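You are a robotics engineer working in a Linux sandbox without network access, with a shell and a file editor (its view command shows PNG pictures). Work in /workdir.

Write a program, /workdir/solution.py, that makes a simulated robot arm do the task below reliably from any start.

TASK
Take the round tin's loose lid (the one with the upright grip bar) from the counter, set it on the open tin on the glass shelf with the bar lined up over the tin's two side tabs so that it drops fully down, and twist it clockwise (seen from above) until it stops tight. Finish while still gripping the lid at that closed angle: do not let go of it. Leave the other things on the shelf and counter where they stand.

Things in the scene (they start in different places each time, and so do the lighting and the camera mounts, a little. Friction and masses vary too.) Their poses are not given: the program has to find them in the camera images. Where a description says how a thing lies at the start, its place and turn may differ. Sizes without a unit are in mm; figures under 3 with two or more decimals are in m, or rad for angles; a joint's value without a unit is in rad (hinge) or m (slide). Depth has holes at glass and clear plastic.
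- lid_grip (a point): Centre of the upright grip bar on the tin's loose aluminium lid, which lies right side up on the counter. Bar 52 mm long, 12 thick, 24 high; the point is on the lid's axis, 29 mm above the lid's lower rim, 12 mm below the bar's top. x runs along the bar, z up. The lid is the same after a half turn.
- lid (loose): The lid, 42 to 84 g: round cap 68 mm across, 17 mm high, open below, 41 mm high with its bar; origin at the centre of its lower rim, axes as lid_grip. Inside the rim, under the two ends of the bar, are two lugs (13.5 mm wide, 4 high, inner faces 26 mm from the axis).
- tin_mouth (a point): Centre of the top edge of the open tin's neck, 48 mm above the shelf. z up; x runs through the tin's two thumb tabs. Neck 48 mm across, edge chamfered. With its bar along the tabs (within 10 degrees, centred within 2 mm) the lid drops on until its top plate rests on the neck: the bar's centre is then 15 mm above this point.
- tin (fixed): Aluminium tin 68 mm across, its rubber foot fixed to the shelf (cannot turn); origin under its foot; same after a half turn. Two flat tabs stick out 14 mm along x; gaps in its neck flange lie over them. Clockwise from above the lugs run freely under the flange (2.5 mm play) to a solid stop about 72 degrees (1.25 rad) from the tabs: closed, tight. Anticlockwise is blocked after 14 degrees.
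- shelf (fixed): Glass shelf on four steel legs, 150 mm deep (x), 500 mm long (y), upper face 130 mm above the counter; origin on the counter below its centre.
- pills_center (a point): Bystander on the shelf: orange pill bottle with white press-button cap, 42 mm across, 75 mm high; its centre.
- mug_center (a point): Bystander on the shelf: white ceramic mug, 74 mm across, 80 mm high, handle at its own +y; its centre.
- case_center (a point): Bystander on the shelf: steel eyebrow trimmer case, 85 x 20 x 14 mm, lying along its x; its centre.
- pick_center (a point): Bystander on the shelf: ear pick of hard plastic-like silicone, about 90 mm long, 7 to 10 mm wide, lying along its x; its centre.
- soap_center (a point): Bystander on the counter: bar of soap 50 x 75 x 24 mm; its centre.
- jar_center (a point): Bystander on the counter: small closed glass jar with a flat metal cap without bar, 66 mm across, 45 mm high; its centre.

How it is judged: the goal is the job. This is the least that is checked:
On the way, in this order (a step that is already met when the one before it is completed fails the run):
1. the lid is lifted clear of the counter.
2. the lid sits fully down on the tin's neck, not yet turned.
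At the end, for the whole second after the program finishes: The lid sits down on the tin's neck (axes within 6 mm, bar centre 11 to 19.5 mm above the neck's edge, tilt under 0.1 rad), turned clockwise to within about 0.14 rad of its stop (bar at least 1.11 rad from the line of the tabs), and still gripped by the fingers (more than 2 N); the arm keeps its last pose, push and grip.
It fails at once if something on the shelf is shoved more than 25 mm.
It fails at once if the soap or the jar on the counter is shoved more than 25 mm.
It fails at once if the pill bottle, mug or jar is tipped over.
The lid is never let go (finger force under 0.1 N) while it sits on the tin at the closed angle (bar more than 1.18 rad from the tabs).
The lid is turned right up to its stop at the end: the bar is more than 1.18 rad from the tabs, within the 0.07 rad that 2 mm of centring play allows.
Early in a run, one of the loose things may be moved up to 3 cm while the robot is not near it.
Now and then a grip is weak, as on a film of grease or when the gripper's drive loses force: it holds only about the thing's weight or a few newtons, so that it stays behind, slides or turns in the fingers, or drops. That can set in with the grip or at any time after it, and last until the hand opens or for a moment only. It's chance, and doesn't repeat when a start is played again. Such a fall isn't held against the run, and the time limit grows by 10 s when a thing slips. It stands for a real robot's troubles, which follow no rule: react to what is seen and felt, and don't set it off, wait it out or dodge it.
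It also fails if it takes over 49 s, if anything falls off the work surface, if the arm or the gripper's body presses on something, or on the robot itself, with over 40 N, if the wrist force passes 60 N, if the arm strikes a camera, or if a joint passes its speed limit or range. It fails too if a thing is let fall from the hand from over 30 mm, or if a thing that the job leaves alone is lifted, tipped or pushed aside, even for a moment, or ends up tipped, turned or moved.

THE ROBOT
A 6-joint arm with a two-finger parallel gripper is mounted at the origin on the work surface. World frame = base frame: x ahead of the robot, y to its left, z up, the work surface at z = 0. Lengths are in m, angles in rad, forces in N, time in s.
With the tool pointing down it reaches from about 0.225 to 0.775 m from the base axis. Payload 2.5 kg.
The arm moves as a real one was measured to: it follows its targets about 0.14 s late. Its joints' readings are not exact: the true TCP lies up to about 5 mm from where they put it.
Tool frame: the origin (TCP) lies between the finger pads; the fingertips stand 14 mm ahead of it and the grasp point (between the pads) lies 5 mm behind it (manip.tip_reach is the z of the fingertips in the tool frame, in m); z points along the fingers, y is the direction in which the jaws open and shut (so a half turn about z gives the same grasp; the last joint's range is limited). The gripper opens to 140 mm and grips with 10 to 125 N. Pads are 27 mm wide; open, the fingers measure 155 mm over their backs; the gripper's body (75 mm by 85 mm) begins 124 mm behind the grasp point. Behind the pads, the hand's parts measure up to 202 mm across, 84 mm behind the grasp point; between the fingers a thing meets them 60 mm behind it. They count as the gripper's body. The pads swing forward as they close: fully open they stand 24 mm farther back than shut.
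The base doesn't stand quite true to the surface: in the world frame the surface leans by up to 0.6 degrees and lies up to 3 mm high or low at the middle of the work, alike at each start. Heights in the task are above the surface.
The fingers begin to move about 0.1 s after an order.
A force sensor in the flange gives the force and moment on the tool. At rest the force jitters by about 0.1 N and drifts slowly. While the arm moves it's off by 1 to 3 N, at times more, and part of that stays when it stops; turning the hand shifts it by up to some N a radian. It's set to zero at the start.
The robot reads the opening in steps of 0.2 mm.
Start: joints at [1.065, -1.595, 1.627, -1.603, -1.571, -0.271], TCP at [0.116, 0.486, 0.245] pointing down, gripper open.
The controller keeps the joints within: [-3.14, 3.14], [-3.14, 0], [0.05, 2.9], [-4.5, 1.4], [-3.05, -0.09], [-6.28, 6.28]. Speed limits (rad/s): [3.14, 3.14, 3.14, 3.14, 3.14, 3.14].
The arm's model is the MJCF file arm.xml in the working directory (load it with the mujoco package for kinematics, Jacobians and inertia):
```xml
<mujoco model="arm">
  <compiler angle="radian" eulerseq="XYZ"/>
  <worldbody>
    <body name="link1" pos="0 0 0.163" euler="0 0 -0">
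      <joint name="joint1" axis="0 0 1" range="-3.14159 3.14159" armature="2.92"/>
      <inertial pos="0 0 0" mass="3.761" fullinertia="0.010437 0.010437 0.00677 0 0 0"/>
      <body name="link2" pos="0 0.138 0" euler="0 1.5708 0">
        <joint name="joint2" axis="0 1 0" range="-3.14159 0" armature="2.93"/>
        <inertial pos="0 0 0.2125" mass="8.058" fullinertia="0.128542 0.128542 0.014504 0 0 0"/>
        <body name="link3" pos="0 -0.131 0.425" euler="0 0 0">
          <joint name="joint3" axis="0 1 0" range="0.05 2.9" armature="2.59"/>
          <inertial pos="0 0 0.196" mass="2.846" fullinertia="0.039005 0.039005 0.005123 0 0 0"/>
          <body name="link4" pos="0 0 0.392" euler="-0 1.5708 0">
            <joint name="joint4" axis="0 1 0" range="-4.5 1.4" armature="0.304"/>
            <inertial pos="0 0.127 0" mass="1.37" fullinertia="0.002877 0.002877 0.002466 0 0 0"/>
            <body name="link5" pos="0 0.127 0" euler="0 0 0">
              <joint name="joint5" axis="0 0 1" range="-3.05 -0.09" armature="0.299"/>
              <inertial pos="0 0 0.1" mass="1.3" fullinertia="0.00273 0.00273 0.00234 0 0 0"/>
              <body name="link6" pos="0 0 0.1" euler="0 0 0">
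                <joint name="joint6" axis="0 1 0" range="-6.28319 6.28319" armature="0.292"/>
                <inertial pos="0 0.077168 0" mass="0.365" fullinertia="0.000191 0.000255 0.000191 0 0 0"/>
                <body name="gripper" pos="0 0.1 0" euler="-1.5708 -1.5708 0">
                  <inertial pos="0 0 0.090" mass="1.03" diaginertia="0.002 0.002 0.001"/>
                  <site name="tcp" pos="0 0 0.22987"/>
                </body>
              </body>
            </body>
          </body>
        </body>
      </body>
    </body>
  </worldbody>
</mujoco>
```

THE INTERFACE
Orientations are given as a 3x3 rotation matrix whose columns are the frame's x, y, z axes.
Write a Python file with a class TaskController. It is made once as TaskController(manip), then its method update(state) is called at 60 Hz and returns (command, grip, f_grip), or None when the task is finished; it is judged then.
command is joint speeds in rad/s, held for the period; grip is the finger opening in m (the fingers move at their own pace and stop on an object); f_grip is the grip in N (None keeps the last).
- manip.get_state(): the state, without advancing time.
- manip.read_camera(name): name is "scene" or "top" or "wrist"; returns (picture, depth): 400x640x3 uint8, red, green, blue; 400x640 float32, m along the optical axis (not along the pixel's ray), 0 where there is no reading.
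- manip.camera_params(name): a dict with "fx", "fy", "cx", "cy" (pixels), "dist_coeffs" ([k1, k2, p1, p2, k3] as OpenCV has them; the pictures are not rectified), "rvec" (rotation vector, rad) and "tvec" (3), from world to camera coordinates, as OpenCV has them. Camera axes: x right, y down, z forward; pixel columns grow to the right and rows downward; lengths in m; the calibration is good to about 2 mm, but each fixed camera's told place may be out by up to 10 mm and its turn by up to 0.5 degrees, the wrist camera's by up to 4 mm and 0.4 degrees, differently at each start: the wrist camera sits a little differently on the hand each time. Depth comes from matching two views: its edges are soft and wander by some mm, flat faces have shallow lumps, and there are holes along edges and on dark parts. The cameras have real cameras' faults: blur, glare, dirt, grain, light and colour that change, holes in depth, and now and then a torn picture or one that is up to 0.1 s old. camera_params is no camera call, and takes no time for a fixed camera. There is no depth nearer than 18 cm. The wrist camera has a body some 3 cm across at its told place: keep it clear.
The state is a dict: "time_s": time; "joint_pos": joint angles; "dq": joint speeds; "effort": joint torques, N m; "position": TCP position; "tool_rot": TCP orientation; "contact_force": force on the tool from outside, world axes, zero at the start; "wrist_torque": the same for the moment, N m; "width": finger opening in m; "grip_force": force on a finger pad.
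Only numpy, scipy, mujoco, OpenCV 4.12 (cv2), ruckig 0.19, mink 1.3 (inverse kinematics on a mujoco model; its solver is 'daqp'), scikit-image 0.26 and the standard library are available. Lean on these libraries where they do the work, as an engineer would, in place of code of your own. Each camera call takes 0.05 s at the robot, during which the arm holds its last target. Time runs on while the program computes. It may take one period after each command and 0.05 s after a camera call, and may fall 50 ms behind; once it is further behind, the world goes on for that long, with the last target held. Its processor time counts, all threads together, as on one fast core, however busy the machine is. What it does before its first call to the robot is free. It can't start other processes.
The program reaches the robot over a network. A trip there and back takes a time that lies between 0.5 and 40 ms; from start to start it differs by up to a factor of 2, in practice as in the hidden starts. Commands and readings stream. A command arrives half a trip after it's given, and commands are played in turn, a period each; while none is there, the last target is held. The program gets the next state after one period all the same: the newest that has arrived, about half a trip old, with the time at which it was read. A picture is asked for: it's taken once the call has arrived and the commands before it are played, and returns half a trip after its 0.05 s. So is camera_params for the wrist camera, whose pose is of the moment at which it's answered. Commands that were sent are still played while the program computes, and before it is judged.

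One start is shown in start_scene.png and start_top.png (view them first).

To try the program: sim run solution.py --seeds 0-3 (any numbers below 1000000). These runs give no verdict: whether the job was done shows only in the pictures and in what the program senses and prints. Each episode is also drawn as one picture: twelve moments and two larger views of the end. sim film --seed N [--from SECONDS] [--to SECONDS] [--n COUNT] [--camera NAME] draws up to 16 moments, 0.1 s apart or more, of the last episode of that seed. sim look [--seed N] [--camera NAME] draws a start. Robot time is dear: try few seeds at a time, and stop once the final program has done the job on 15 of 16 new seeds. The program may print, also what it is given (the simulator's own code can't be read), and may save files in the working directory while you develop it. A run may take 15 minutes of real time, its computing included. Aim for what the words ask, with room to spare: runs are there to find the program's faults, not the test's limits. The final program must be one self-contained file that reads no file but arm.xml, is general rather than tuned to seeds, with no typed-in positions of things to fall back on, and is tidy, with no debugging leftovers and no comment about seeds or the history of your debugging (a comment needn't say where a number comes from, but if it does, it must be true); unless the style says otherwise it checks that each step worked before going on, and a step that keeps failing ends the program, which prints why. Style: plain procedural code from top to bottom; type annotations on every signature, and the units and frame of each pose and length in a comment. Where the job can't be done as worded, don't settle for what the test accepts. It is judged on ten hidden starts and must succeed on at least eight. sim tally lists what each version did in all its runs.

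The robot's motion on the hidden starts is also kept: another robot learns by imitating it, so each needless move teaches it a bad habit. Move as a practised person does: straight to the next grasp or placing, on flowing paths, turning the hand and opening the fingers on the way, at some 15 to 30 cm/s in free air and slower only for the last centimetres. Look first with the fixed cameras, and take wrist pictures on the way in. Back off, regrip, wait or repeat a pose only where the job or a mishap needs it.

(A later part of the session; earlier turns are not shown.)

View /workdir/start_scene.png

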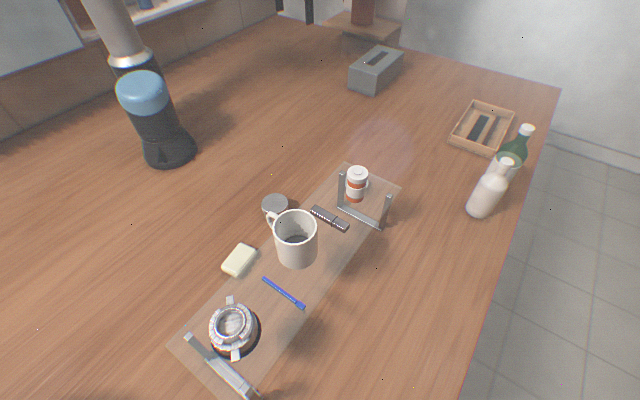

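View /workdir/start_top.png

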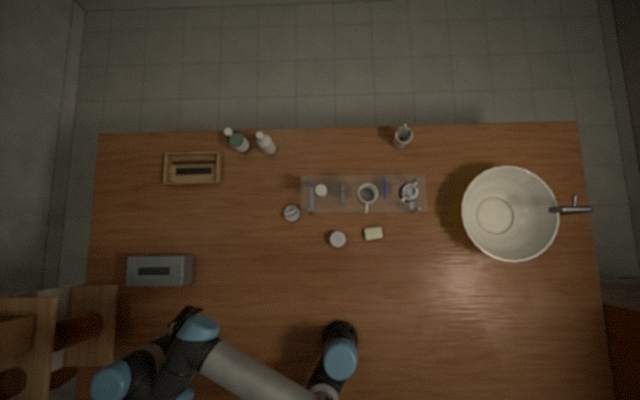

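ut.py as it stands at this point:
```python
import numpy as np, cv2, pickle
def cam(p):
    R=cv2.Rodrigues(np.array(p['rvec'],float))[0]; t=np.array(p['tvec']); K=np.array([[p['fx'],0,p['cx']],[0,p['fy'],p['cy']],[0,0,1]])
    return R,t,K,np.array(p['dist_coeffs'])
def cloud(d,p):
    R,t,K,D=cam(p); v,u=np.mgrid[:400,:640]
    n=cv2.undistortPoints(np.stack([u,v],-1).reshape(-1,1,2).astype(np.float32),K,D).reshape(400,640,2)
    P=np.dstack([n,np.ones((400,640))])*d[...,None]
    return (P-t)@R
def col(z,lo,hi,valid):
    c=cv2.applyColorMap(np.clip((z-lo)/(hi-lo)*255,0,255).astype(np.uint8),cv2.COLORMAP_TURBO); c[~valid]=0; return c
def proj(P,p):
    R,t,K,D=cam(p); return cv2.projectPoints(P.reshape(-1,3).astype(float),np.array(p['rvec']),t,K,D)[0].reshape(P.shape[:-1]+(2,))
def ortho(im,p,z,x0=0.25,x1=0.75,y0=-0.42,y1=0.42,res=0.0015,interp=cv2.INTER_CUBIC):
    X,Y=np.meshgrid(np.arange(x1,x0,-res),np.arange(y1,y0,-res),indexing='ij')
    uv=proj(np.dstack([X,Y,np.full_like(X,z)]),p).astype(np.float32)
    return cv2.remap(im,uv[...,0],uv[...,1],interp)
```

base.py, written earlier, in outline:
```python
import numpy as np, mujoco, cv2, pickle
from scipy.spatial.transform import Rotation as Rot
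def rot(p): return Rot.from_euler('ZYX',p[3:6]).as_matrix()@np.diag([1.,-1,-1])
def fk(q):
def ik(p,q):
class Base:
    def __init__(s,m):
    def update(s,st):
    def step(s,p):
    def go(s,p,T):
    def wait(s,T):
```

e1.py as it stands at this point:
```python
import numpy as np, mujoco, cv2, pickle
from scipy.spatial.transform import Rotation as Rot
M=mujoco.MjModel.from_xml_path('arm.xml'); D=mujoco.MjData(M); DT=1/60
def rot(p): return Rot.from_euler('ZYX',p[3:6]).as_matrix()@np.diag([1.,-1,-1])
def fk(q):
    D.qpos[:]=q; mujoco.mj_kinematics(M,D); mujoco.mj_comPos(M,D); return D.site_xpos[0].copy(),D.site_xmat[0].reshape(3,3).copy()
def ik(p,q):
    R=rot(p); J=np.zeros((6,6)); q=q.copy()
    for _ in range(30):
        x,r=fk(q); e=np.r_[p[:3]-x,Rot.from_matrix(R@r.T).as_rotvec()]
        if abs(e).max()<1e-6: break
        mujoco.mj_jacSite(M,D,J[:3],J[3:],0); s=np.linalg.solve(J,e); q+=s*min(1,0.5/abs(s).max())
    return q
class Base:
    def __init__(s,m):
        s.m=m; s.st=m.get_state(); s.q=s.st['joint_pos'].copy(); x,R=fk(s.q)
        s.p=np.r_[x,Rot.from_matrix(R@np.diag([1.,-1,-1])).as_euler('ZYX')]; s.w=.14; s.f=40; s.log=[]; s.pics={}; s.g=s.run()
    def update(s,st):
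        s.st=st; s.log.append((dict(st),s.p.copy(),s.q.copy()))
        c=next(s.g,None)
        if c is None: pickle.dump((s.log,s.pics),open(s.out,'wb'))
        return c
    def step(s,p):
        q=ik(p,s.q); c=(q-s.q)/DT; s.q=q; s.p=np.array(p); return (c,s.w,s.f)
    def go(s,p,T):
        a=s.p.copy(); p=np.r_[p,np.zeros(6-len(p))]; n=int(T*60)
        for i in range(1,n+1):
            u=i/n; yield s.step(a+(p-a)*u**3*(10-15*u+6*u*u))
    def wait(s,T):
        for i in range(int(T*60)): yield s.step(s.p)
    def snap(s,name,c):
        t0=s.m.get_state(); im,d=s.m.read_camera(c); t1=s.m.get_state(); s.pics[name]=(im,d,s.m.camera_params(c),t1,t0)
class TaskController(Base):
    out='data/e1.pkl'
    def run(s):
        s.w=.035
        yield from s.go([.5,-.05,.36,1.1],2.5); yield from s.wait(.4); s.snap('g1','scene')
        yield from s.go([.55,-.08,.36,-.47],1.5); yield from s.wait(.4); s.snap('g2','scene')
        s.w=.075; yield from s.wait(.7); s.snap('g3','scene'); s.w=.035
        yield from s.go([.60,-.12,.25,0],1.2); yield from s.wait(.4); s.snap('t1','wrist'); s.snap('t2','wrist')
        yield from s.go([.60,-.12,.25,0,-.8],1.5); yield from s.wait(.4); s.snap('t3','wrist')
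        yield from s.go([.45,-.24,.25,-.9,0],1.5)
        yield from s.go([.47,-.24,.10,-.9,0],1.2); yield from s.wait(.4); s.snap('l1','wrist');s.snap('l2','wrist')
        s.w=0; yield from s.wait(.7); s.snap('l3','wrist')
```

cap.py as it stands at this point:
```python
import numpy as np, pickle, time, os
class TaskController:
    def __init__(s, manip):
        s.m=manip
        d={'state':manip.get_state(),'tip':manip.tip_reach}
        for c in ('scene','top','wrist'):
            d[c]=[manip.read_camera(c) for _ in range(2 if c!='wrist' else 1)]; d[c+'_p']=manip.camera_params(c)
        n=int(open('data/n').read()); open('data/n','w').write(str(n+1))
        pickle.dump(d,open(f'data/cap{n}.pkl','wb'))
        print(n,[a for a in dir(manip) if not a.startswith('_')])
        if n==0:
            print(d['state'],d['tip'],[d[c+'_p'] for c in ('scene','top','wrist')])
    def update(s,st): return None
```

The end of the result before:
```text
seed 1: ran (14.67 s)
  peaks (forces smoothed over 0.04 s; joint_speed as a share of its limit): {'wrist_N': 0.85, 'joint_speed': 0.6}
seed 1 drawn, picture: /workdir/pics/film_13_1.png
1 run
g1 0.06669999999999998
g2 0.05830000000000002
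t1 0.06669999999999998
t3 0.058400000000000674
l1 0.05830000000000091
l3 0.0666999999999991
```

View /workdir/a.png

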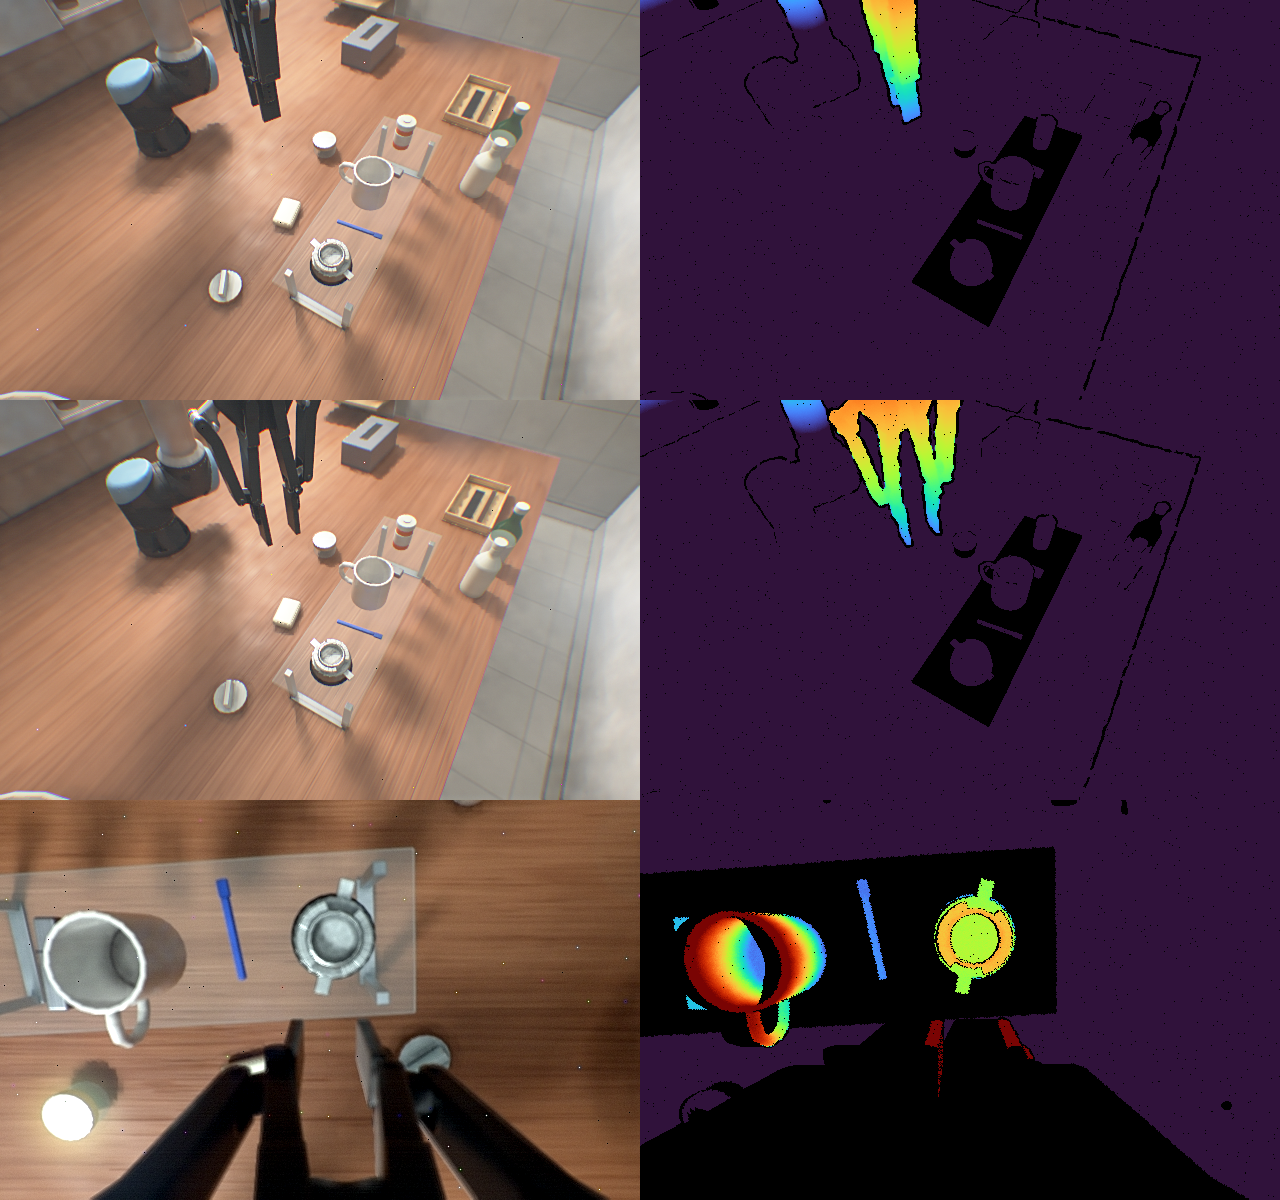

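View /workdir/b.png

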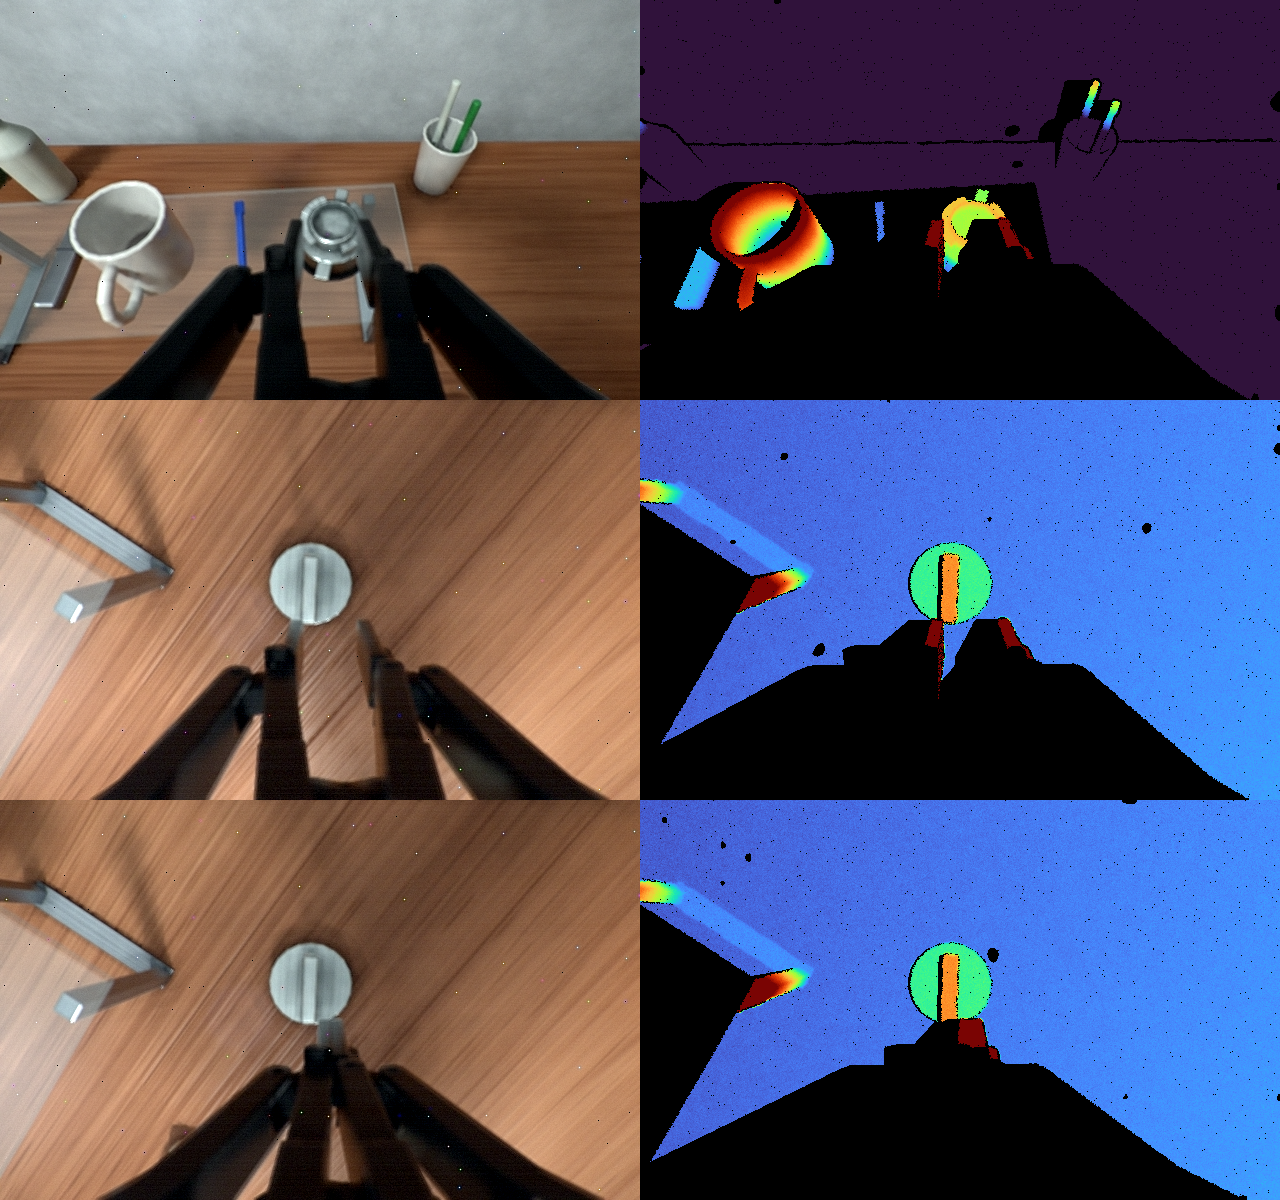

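```bash
cd /workdir; cat >> ut.py <<'E'
def scat(a,b,c,xr,yr,sz=500,cr=None,grid=0.01):
    s=sz/max(xr[1]-xr[0],yr[1]-yr[0]); im=np.full((sz,sz,3),255,np.uint8)
    for g in np.arange(np.ceil(xr[0]/grid),xr[1]/grid):
        u=int((g*grid-xr[0])*s); cv2.line(im,(u,0),(u,sz),(150,150,150) if g%5==0 else (225,225,225))
        if g%5==0: cv2.putText(im,'%g'%round(g*grid,4),(u,sz-4),0,.35,(0,0,0))
    for g in np.arange(np.ceil(yr[0]/grid),yr[1]/grid):
        v=sz-int((g*grid-yr[0])*s); cv2.line(im,(0,v),(sz,v),(150,150,150) if g%5==0 else (225,225,225))
        if g%5==0: cv2.putText(im,'%g'%round(g*grid,4),(0,v),0,.35,(0,0,0))
    cr=cr or (c.min(),c.max()+1e-9); C=col(c[:,None],*cr,np.ones((len(c),1),bool))[:,0]
    for x,y,k in zip(a,b,C): cv2.circle(im,(int((x-xr[0])*s),sz-int((y-yr[0])*s)),1,tuple(map(int,k)),-1)
    return im
E
python -c "
from ut import *
log,pics=pickle.load(open('data/e1.pkl','rb'))
r=[];r2=[]
for k in ('g1','g2','g3'):
    im,d,p,s,s0=pics[k]; P=(cloud(d,p)[d>0]-s['position'])@s['tool_rot']; P=P[(abs(P[:,:2])<.12).all(1)&(P[:,2]<.03)]
    r.append(scat(P[:,0 if k=='g1' else 1],P[:,2],P[:,1 if k=='g1' else 0],(-.12,.12),(-.21,.03))); print(s['width'])
im,d,p,s,s0=pics['t1']; P=cloud(d,p)[d>0]; P=P[(np.hypot(P[:,0]-.655,P[:,1]+.12)<.07)&(P[:,2]>.12)&(P[:,2]<.2)]
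top=P[P[:,2]>np.percentile(P[:,2],95)-.004]; c=(top.max(0)+top.min(0))/2; print(c); Q=P-c
r2.append(scat(Q[:,0],Q[:,1],Q[:,2],(-.055,.055),(-.055,.055),cr=(-.025,.005)))
r2.append(scat(np.hypot(Q[:,0],Q[:,1]),Q[:,2],np.arctan2(Q[:,1],Q[:,0])%np.pi,(0,.06),(-.05,.01),grid=.002))
r2.append(cv2.resize(im[80:205,275:400,::-1],(500,500),interpolation=cv2.INTER_CUBIC))
cv2.imwrite('a.png',np.vstack([np.hstack(r),np.hstack(r2)]))
from base import fk
for i in list(range(0,200,10))+list(range(200,len(log),40)):
    s,p,q=log[i]; print(i,round(s['time_s'],3),np.round((s['position']-p[:3])*1000,1),np.round(s['contact_force'],2),np.round(s['wrist_torque'],3),round(s['width'],4),round(s['grip_force'],1))
for n in range(12):
    d=pickle.load(open(f'data/cap{n}.pkl','rb')); print(d['state']['joint_pos'],d['wrist_p']['tvec'])
"
```

View /workdir/a.png

View /workdir/pics/film_13_1.png

```text
0.034986
0.034986
0.07497000000000001
[ 0.66063759 -0.12128871  0.17451968]
0 0.0 [-0.  0.  0.] [0. 0. 0.] [0.014 0.009 0.005] 0.1399 0.0
10 0.167 [-0.9  1.3 -0.3] [-0.14  0.56 -0.24] [ 0.039  0.009 -0.006] 0.128 0.0
20 0.333 [-5.3  7.3 -1.6] [-0.25  0.69 -0.09] [0.075 0.041 0.002] 0.0864 0.0
30 0.5 [-12.2  17.   -3.7] [-0.61  1.41  0.27] [ 0.085  0.08  -0.001] 0.0447 0.0
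40 0.667 [-20.   28.3  -6. ] [-0.98  1.22 -0.91] [0.082 0.071 0.004] 0.035 0.0
50 0.833 [-27.3  39.1  -8.2] [-1.09  0.79  0.05] [0.112 0.059 0.009] 0.035 0.0
60 1.0 [-33.1  48.1 -10. ] [-0.75  0.23  0.85] [0.078 0.079 0.003] 0.035 0.0
70 1.167 [-36.8  54.2 -11.2] [-1.55  0.23 -1.11] [0.043 0.034 0.031] 0.035 0.0
80 1.333 [-38.2  56.7 -11.8] [0.21 0.13 0.7 ] [0.005 0.014 0.006] 0.035 0.0
90 1.5 [-37.1  55.2 -11.4] [-0.5  -0.13 -0.39] [-0.007  0.005  0.017] 0.035 0.0
100 1.667 [-33.5  49.7 -10.2] [-1.44  0.65 -0.11] [-0.023 -0.026  0.017] 0.035 0.0
110 1.833 [-27.7  40.8  -8.3] [-0.39 -0.31  1.25] [-0.072 -0.053  0.006] 0.035 0.0
120 2.0 [-20.4  29.7  -6.1] [-0.25 -0.56 -0.18] [-0.06  -0.046  0.016] 0.035 0.0
130 2.167 [-12.6  18.1  -3.8] [ 0.03 -0.3  -0.51] [-0.095 -0.047  0.004] 0.035 0.0
140 2.333 [-5.6  8.  -1.8] [-0.37 -0.76  0.23] [-0.076 -0.046  0.012] 0.035 0.0
150 2.5 [-1.2  1.7 -0.4] [-0.78 -0.2  -0.02] [-0.049 -0.022  0.015] 0.035 0.0
160 2.667 [-0.1  0.1 -0.1] [-0.94 -0.05 -0.13] [-0.001  0.011  0.013] 0.035 0.0
170 2.833 [-0.  0. -0.] [-1.    0.29 -0.34] [0.013 0.015 0.017] 0.035 0.0
180 3.067 [-0.1  0.1  0. ] [-1.26  0.01 -0.08] [0.044 0.008 0.027] 0.035 0.0
190 3.233 [-1.7  1.   0. ] [-0.76  0.07 -0.39] [0.017 0.011 0.023] 0.035 0.0
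200 3.4 [-4.4  2.6  0.1] [-1.45 -0.55  0.39] [0.014 0.024 0.005] 0.035 0.0
240 4.067 [-6.6  4.   0. ] [-5.16  1.52  0.12] [ 0.013  0.02  -0.028] 0.035 0.0
280 4.733 [-0.  0. -0.] [-6.77  1.99 -0.03] [ 0.026  0.039 -0.074] 0.035 0.0
320 5.458 [0. 0. 0.] [-6.71  2.14  0.04] [ 0.013  0.05  -0.056] 0.075 0.0
360 6.183 [-8.5  6.9 19.2] [-6.61  1.93  0.82] [ 0.073  0.078 -0.049] 0.035 0.0
400 6.85 [-1.8  1.4  3.6] [-5.23  0.61 -0.65] [-0.019 -0.008 -0.011] 0.035 0.0
440 7.642 [ 0.   0.  -0.1] [-5.02  0.04  0.27] [ 0.02   0.01  -0.021] 0.035 0.0
480 8.308 [ 0.7 -0.4 -0.2] [-6.75  0.73 -0.85] [ 0.036  0.795 -0.041] 0.035 0.0
520 8.975 [-0.1 -0.1 -0.2] [-7.13  0.45 -3.21] [ 0.029  1.401 -0.03 ] 0.035 0.0
560 9.708 [ 7.9  6.3 -0.3] [-6.42  0.93 -2.81] [ 0.06   1.366 -0.027] 0.035 0.0
600 10.375 [24.4 18.3 -0.5] [-6.59  3.   -0.46] [ 0.34   0.471 -0.049] 0.035 0.0
640 11.042 [-0.1  0.   2.9] [-6.67  3.76  0.2 ] [ 0.017  0.067 -0.07 ] 0.035 0.0
680 11.708 [-3.5 -0.2 28.2] [-6.74  2.93 -0.31] [ 0.018  0.021 -0.092] 0.035 0.0
720 12.375 [-0.  0.  0.] [-6.91  3.63  0.31] [ 0.042  0.038 -0.077] 0.035 0.0
760 13.167 [ 0. -0.  0.] [-7.03  3.99  0.68] [ 0.039  0.025 -0.069] 0.0 0.0
[ 1.0647   -1.5945    1.6272   -1.6035   -1.5708   -0.271308] [0.00911401 0.46057451 0.56905014]
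[ 1.0647   -1.5945    1.6272   -1.6035   -1.5708   -0.271296] [0.00911633 0.46057386 0.56905346]
[ 1.0647   -1.5945    1.6272   -1.6035   -1.5708   -0.271296] [0.00912097 0.46056834 0.5690551 ]
[ 1.0647   -1.5945    1.6272   -1.6035   -1.5708   -0.271296] [0.00911598 0.46057291 0.56905197]
[ 1.0647   -1.5945    1.6272   -1.6035   -1.5708   -0.271296] [0.00911577 0.46057525 0.56905411]
[ 1.0647   -1.5945    1.6272   -1.6035   -1.5708   -0.271308] [0.00911948 0.46056865 0.56905302]
[ 1.0647   -1.5945    1.6272   -1.6035   -1.5708   -0.271296] [0.00911598 0.46057393 0.56905314]
[ 1.0647   -1.5945    1.6272   -1.6035   -1.5708   -0.271296] [0.00911747 0.46057613 0.56905723]
[ 1.0647   -1.5945    1.6272   -1.6035   -1.5708   -0.271296] [0.00912117 0.46056855 0.56905594]
[ 1.0647   -1.5945    1.6272   -1.6035   -1.5708   -0.271296] [0.00911875 0.4605691  0.56905231]
[ 1.0647   -1.5945    1.6272   -1.6035   -1.5708   -0.271296] [0.0091153  0.46057317 0.56905117]
[ 1.0647   -1.5945    1.6272   -1.6035   -1.5708   -0.271296] [0.00912154 0.4605703  0.56905826]
```

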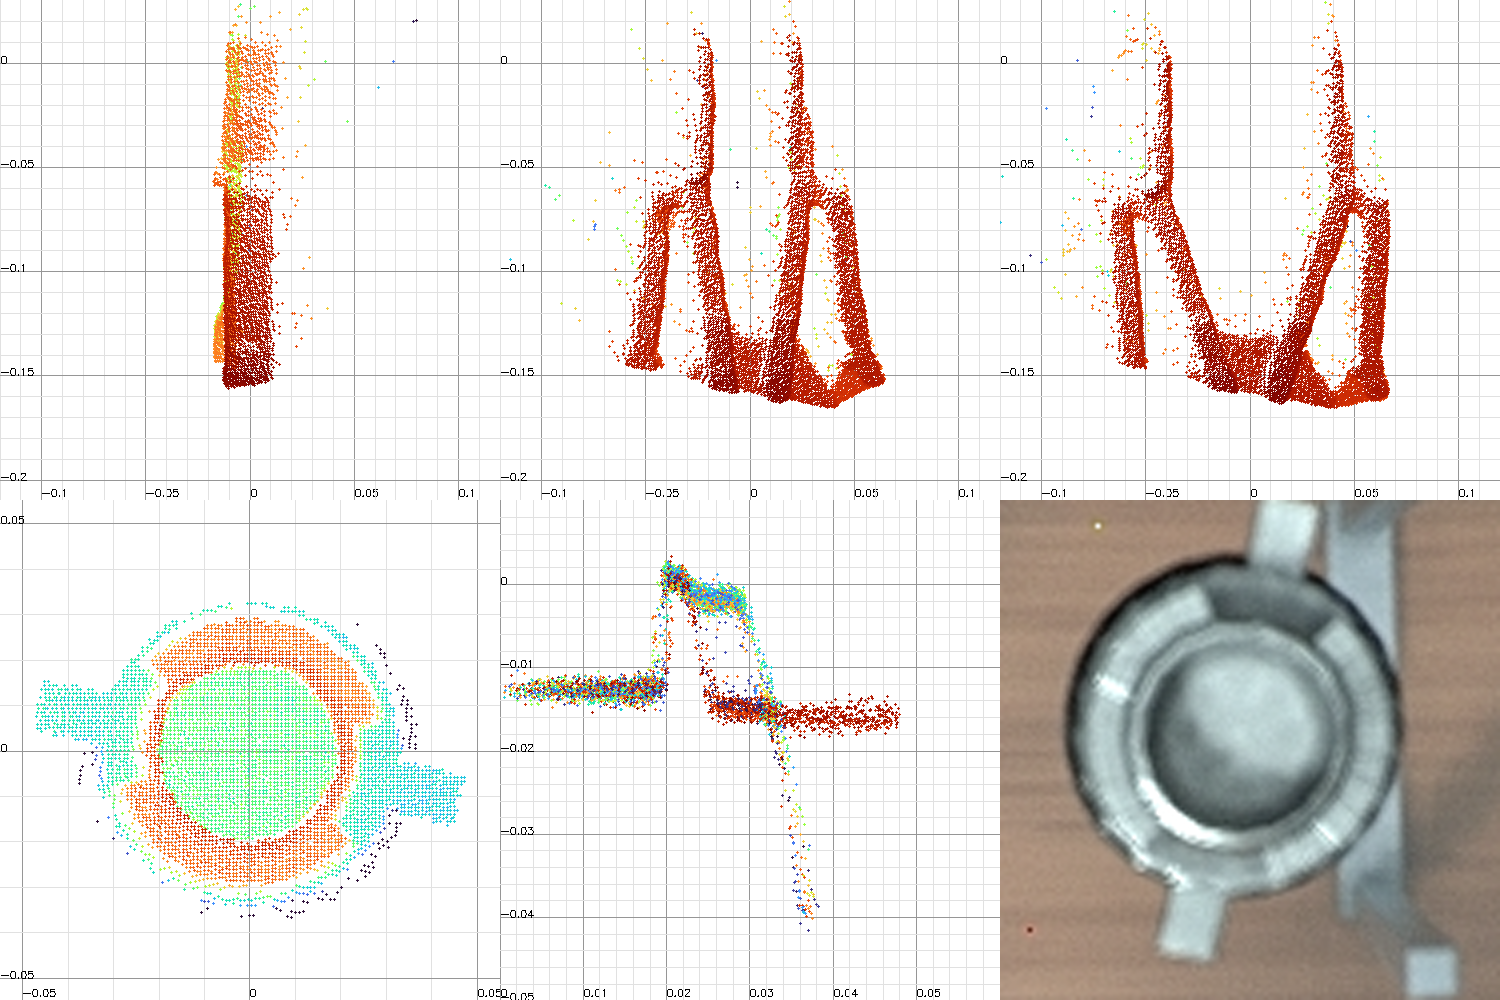

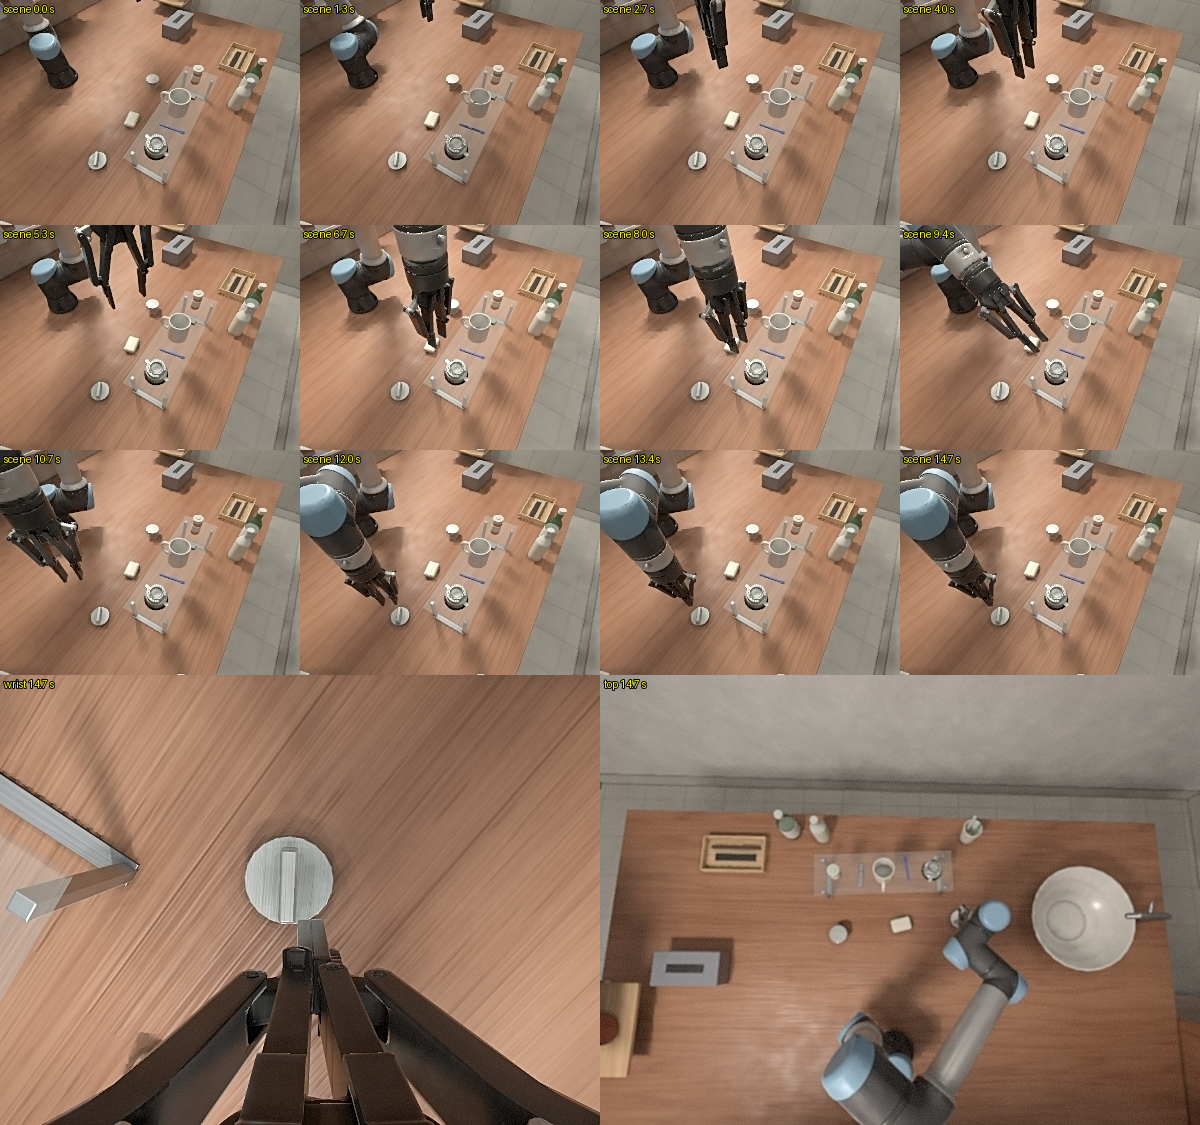

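```bash
cd /workdir; rm pics/look_*; for s in $(seq 12 59); do sim look --seed $s --camera top | sed 's/picture: //' | xargs -I{} mv {} data/top$s.png; done; python -c "
import cv2,numpy as np
t=[]
for s in range(12,60):
    i=cv2.imread(f'data/top{s}.png')[140:275,225:455]; i=cv2.resize(cv2.convertScaleAbs(i,alpha=125/i.mean()),None,fx=1.6,fy=1.6,interpolation=cv2.INTER_CUBIC); cv2.putText(i,str(s),(3,205),0,.6,(255,255,255),2); t.append(i)
for n,o in (('a',0),('b',24)): cv2.imwrite(n+'.png',np.vstack([np.hstack(t[o+4*r:o+4*r+4]) for r in range(6)]))
"
```

View /workdir/a.png

View /workdir/b.png

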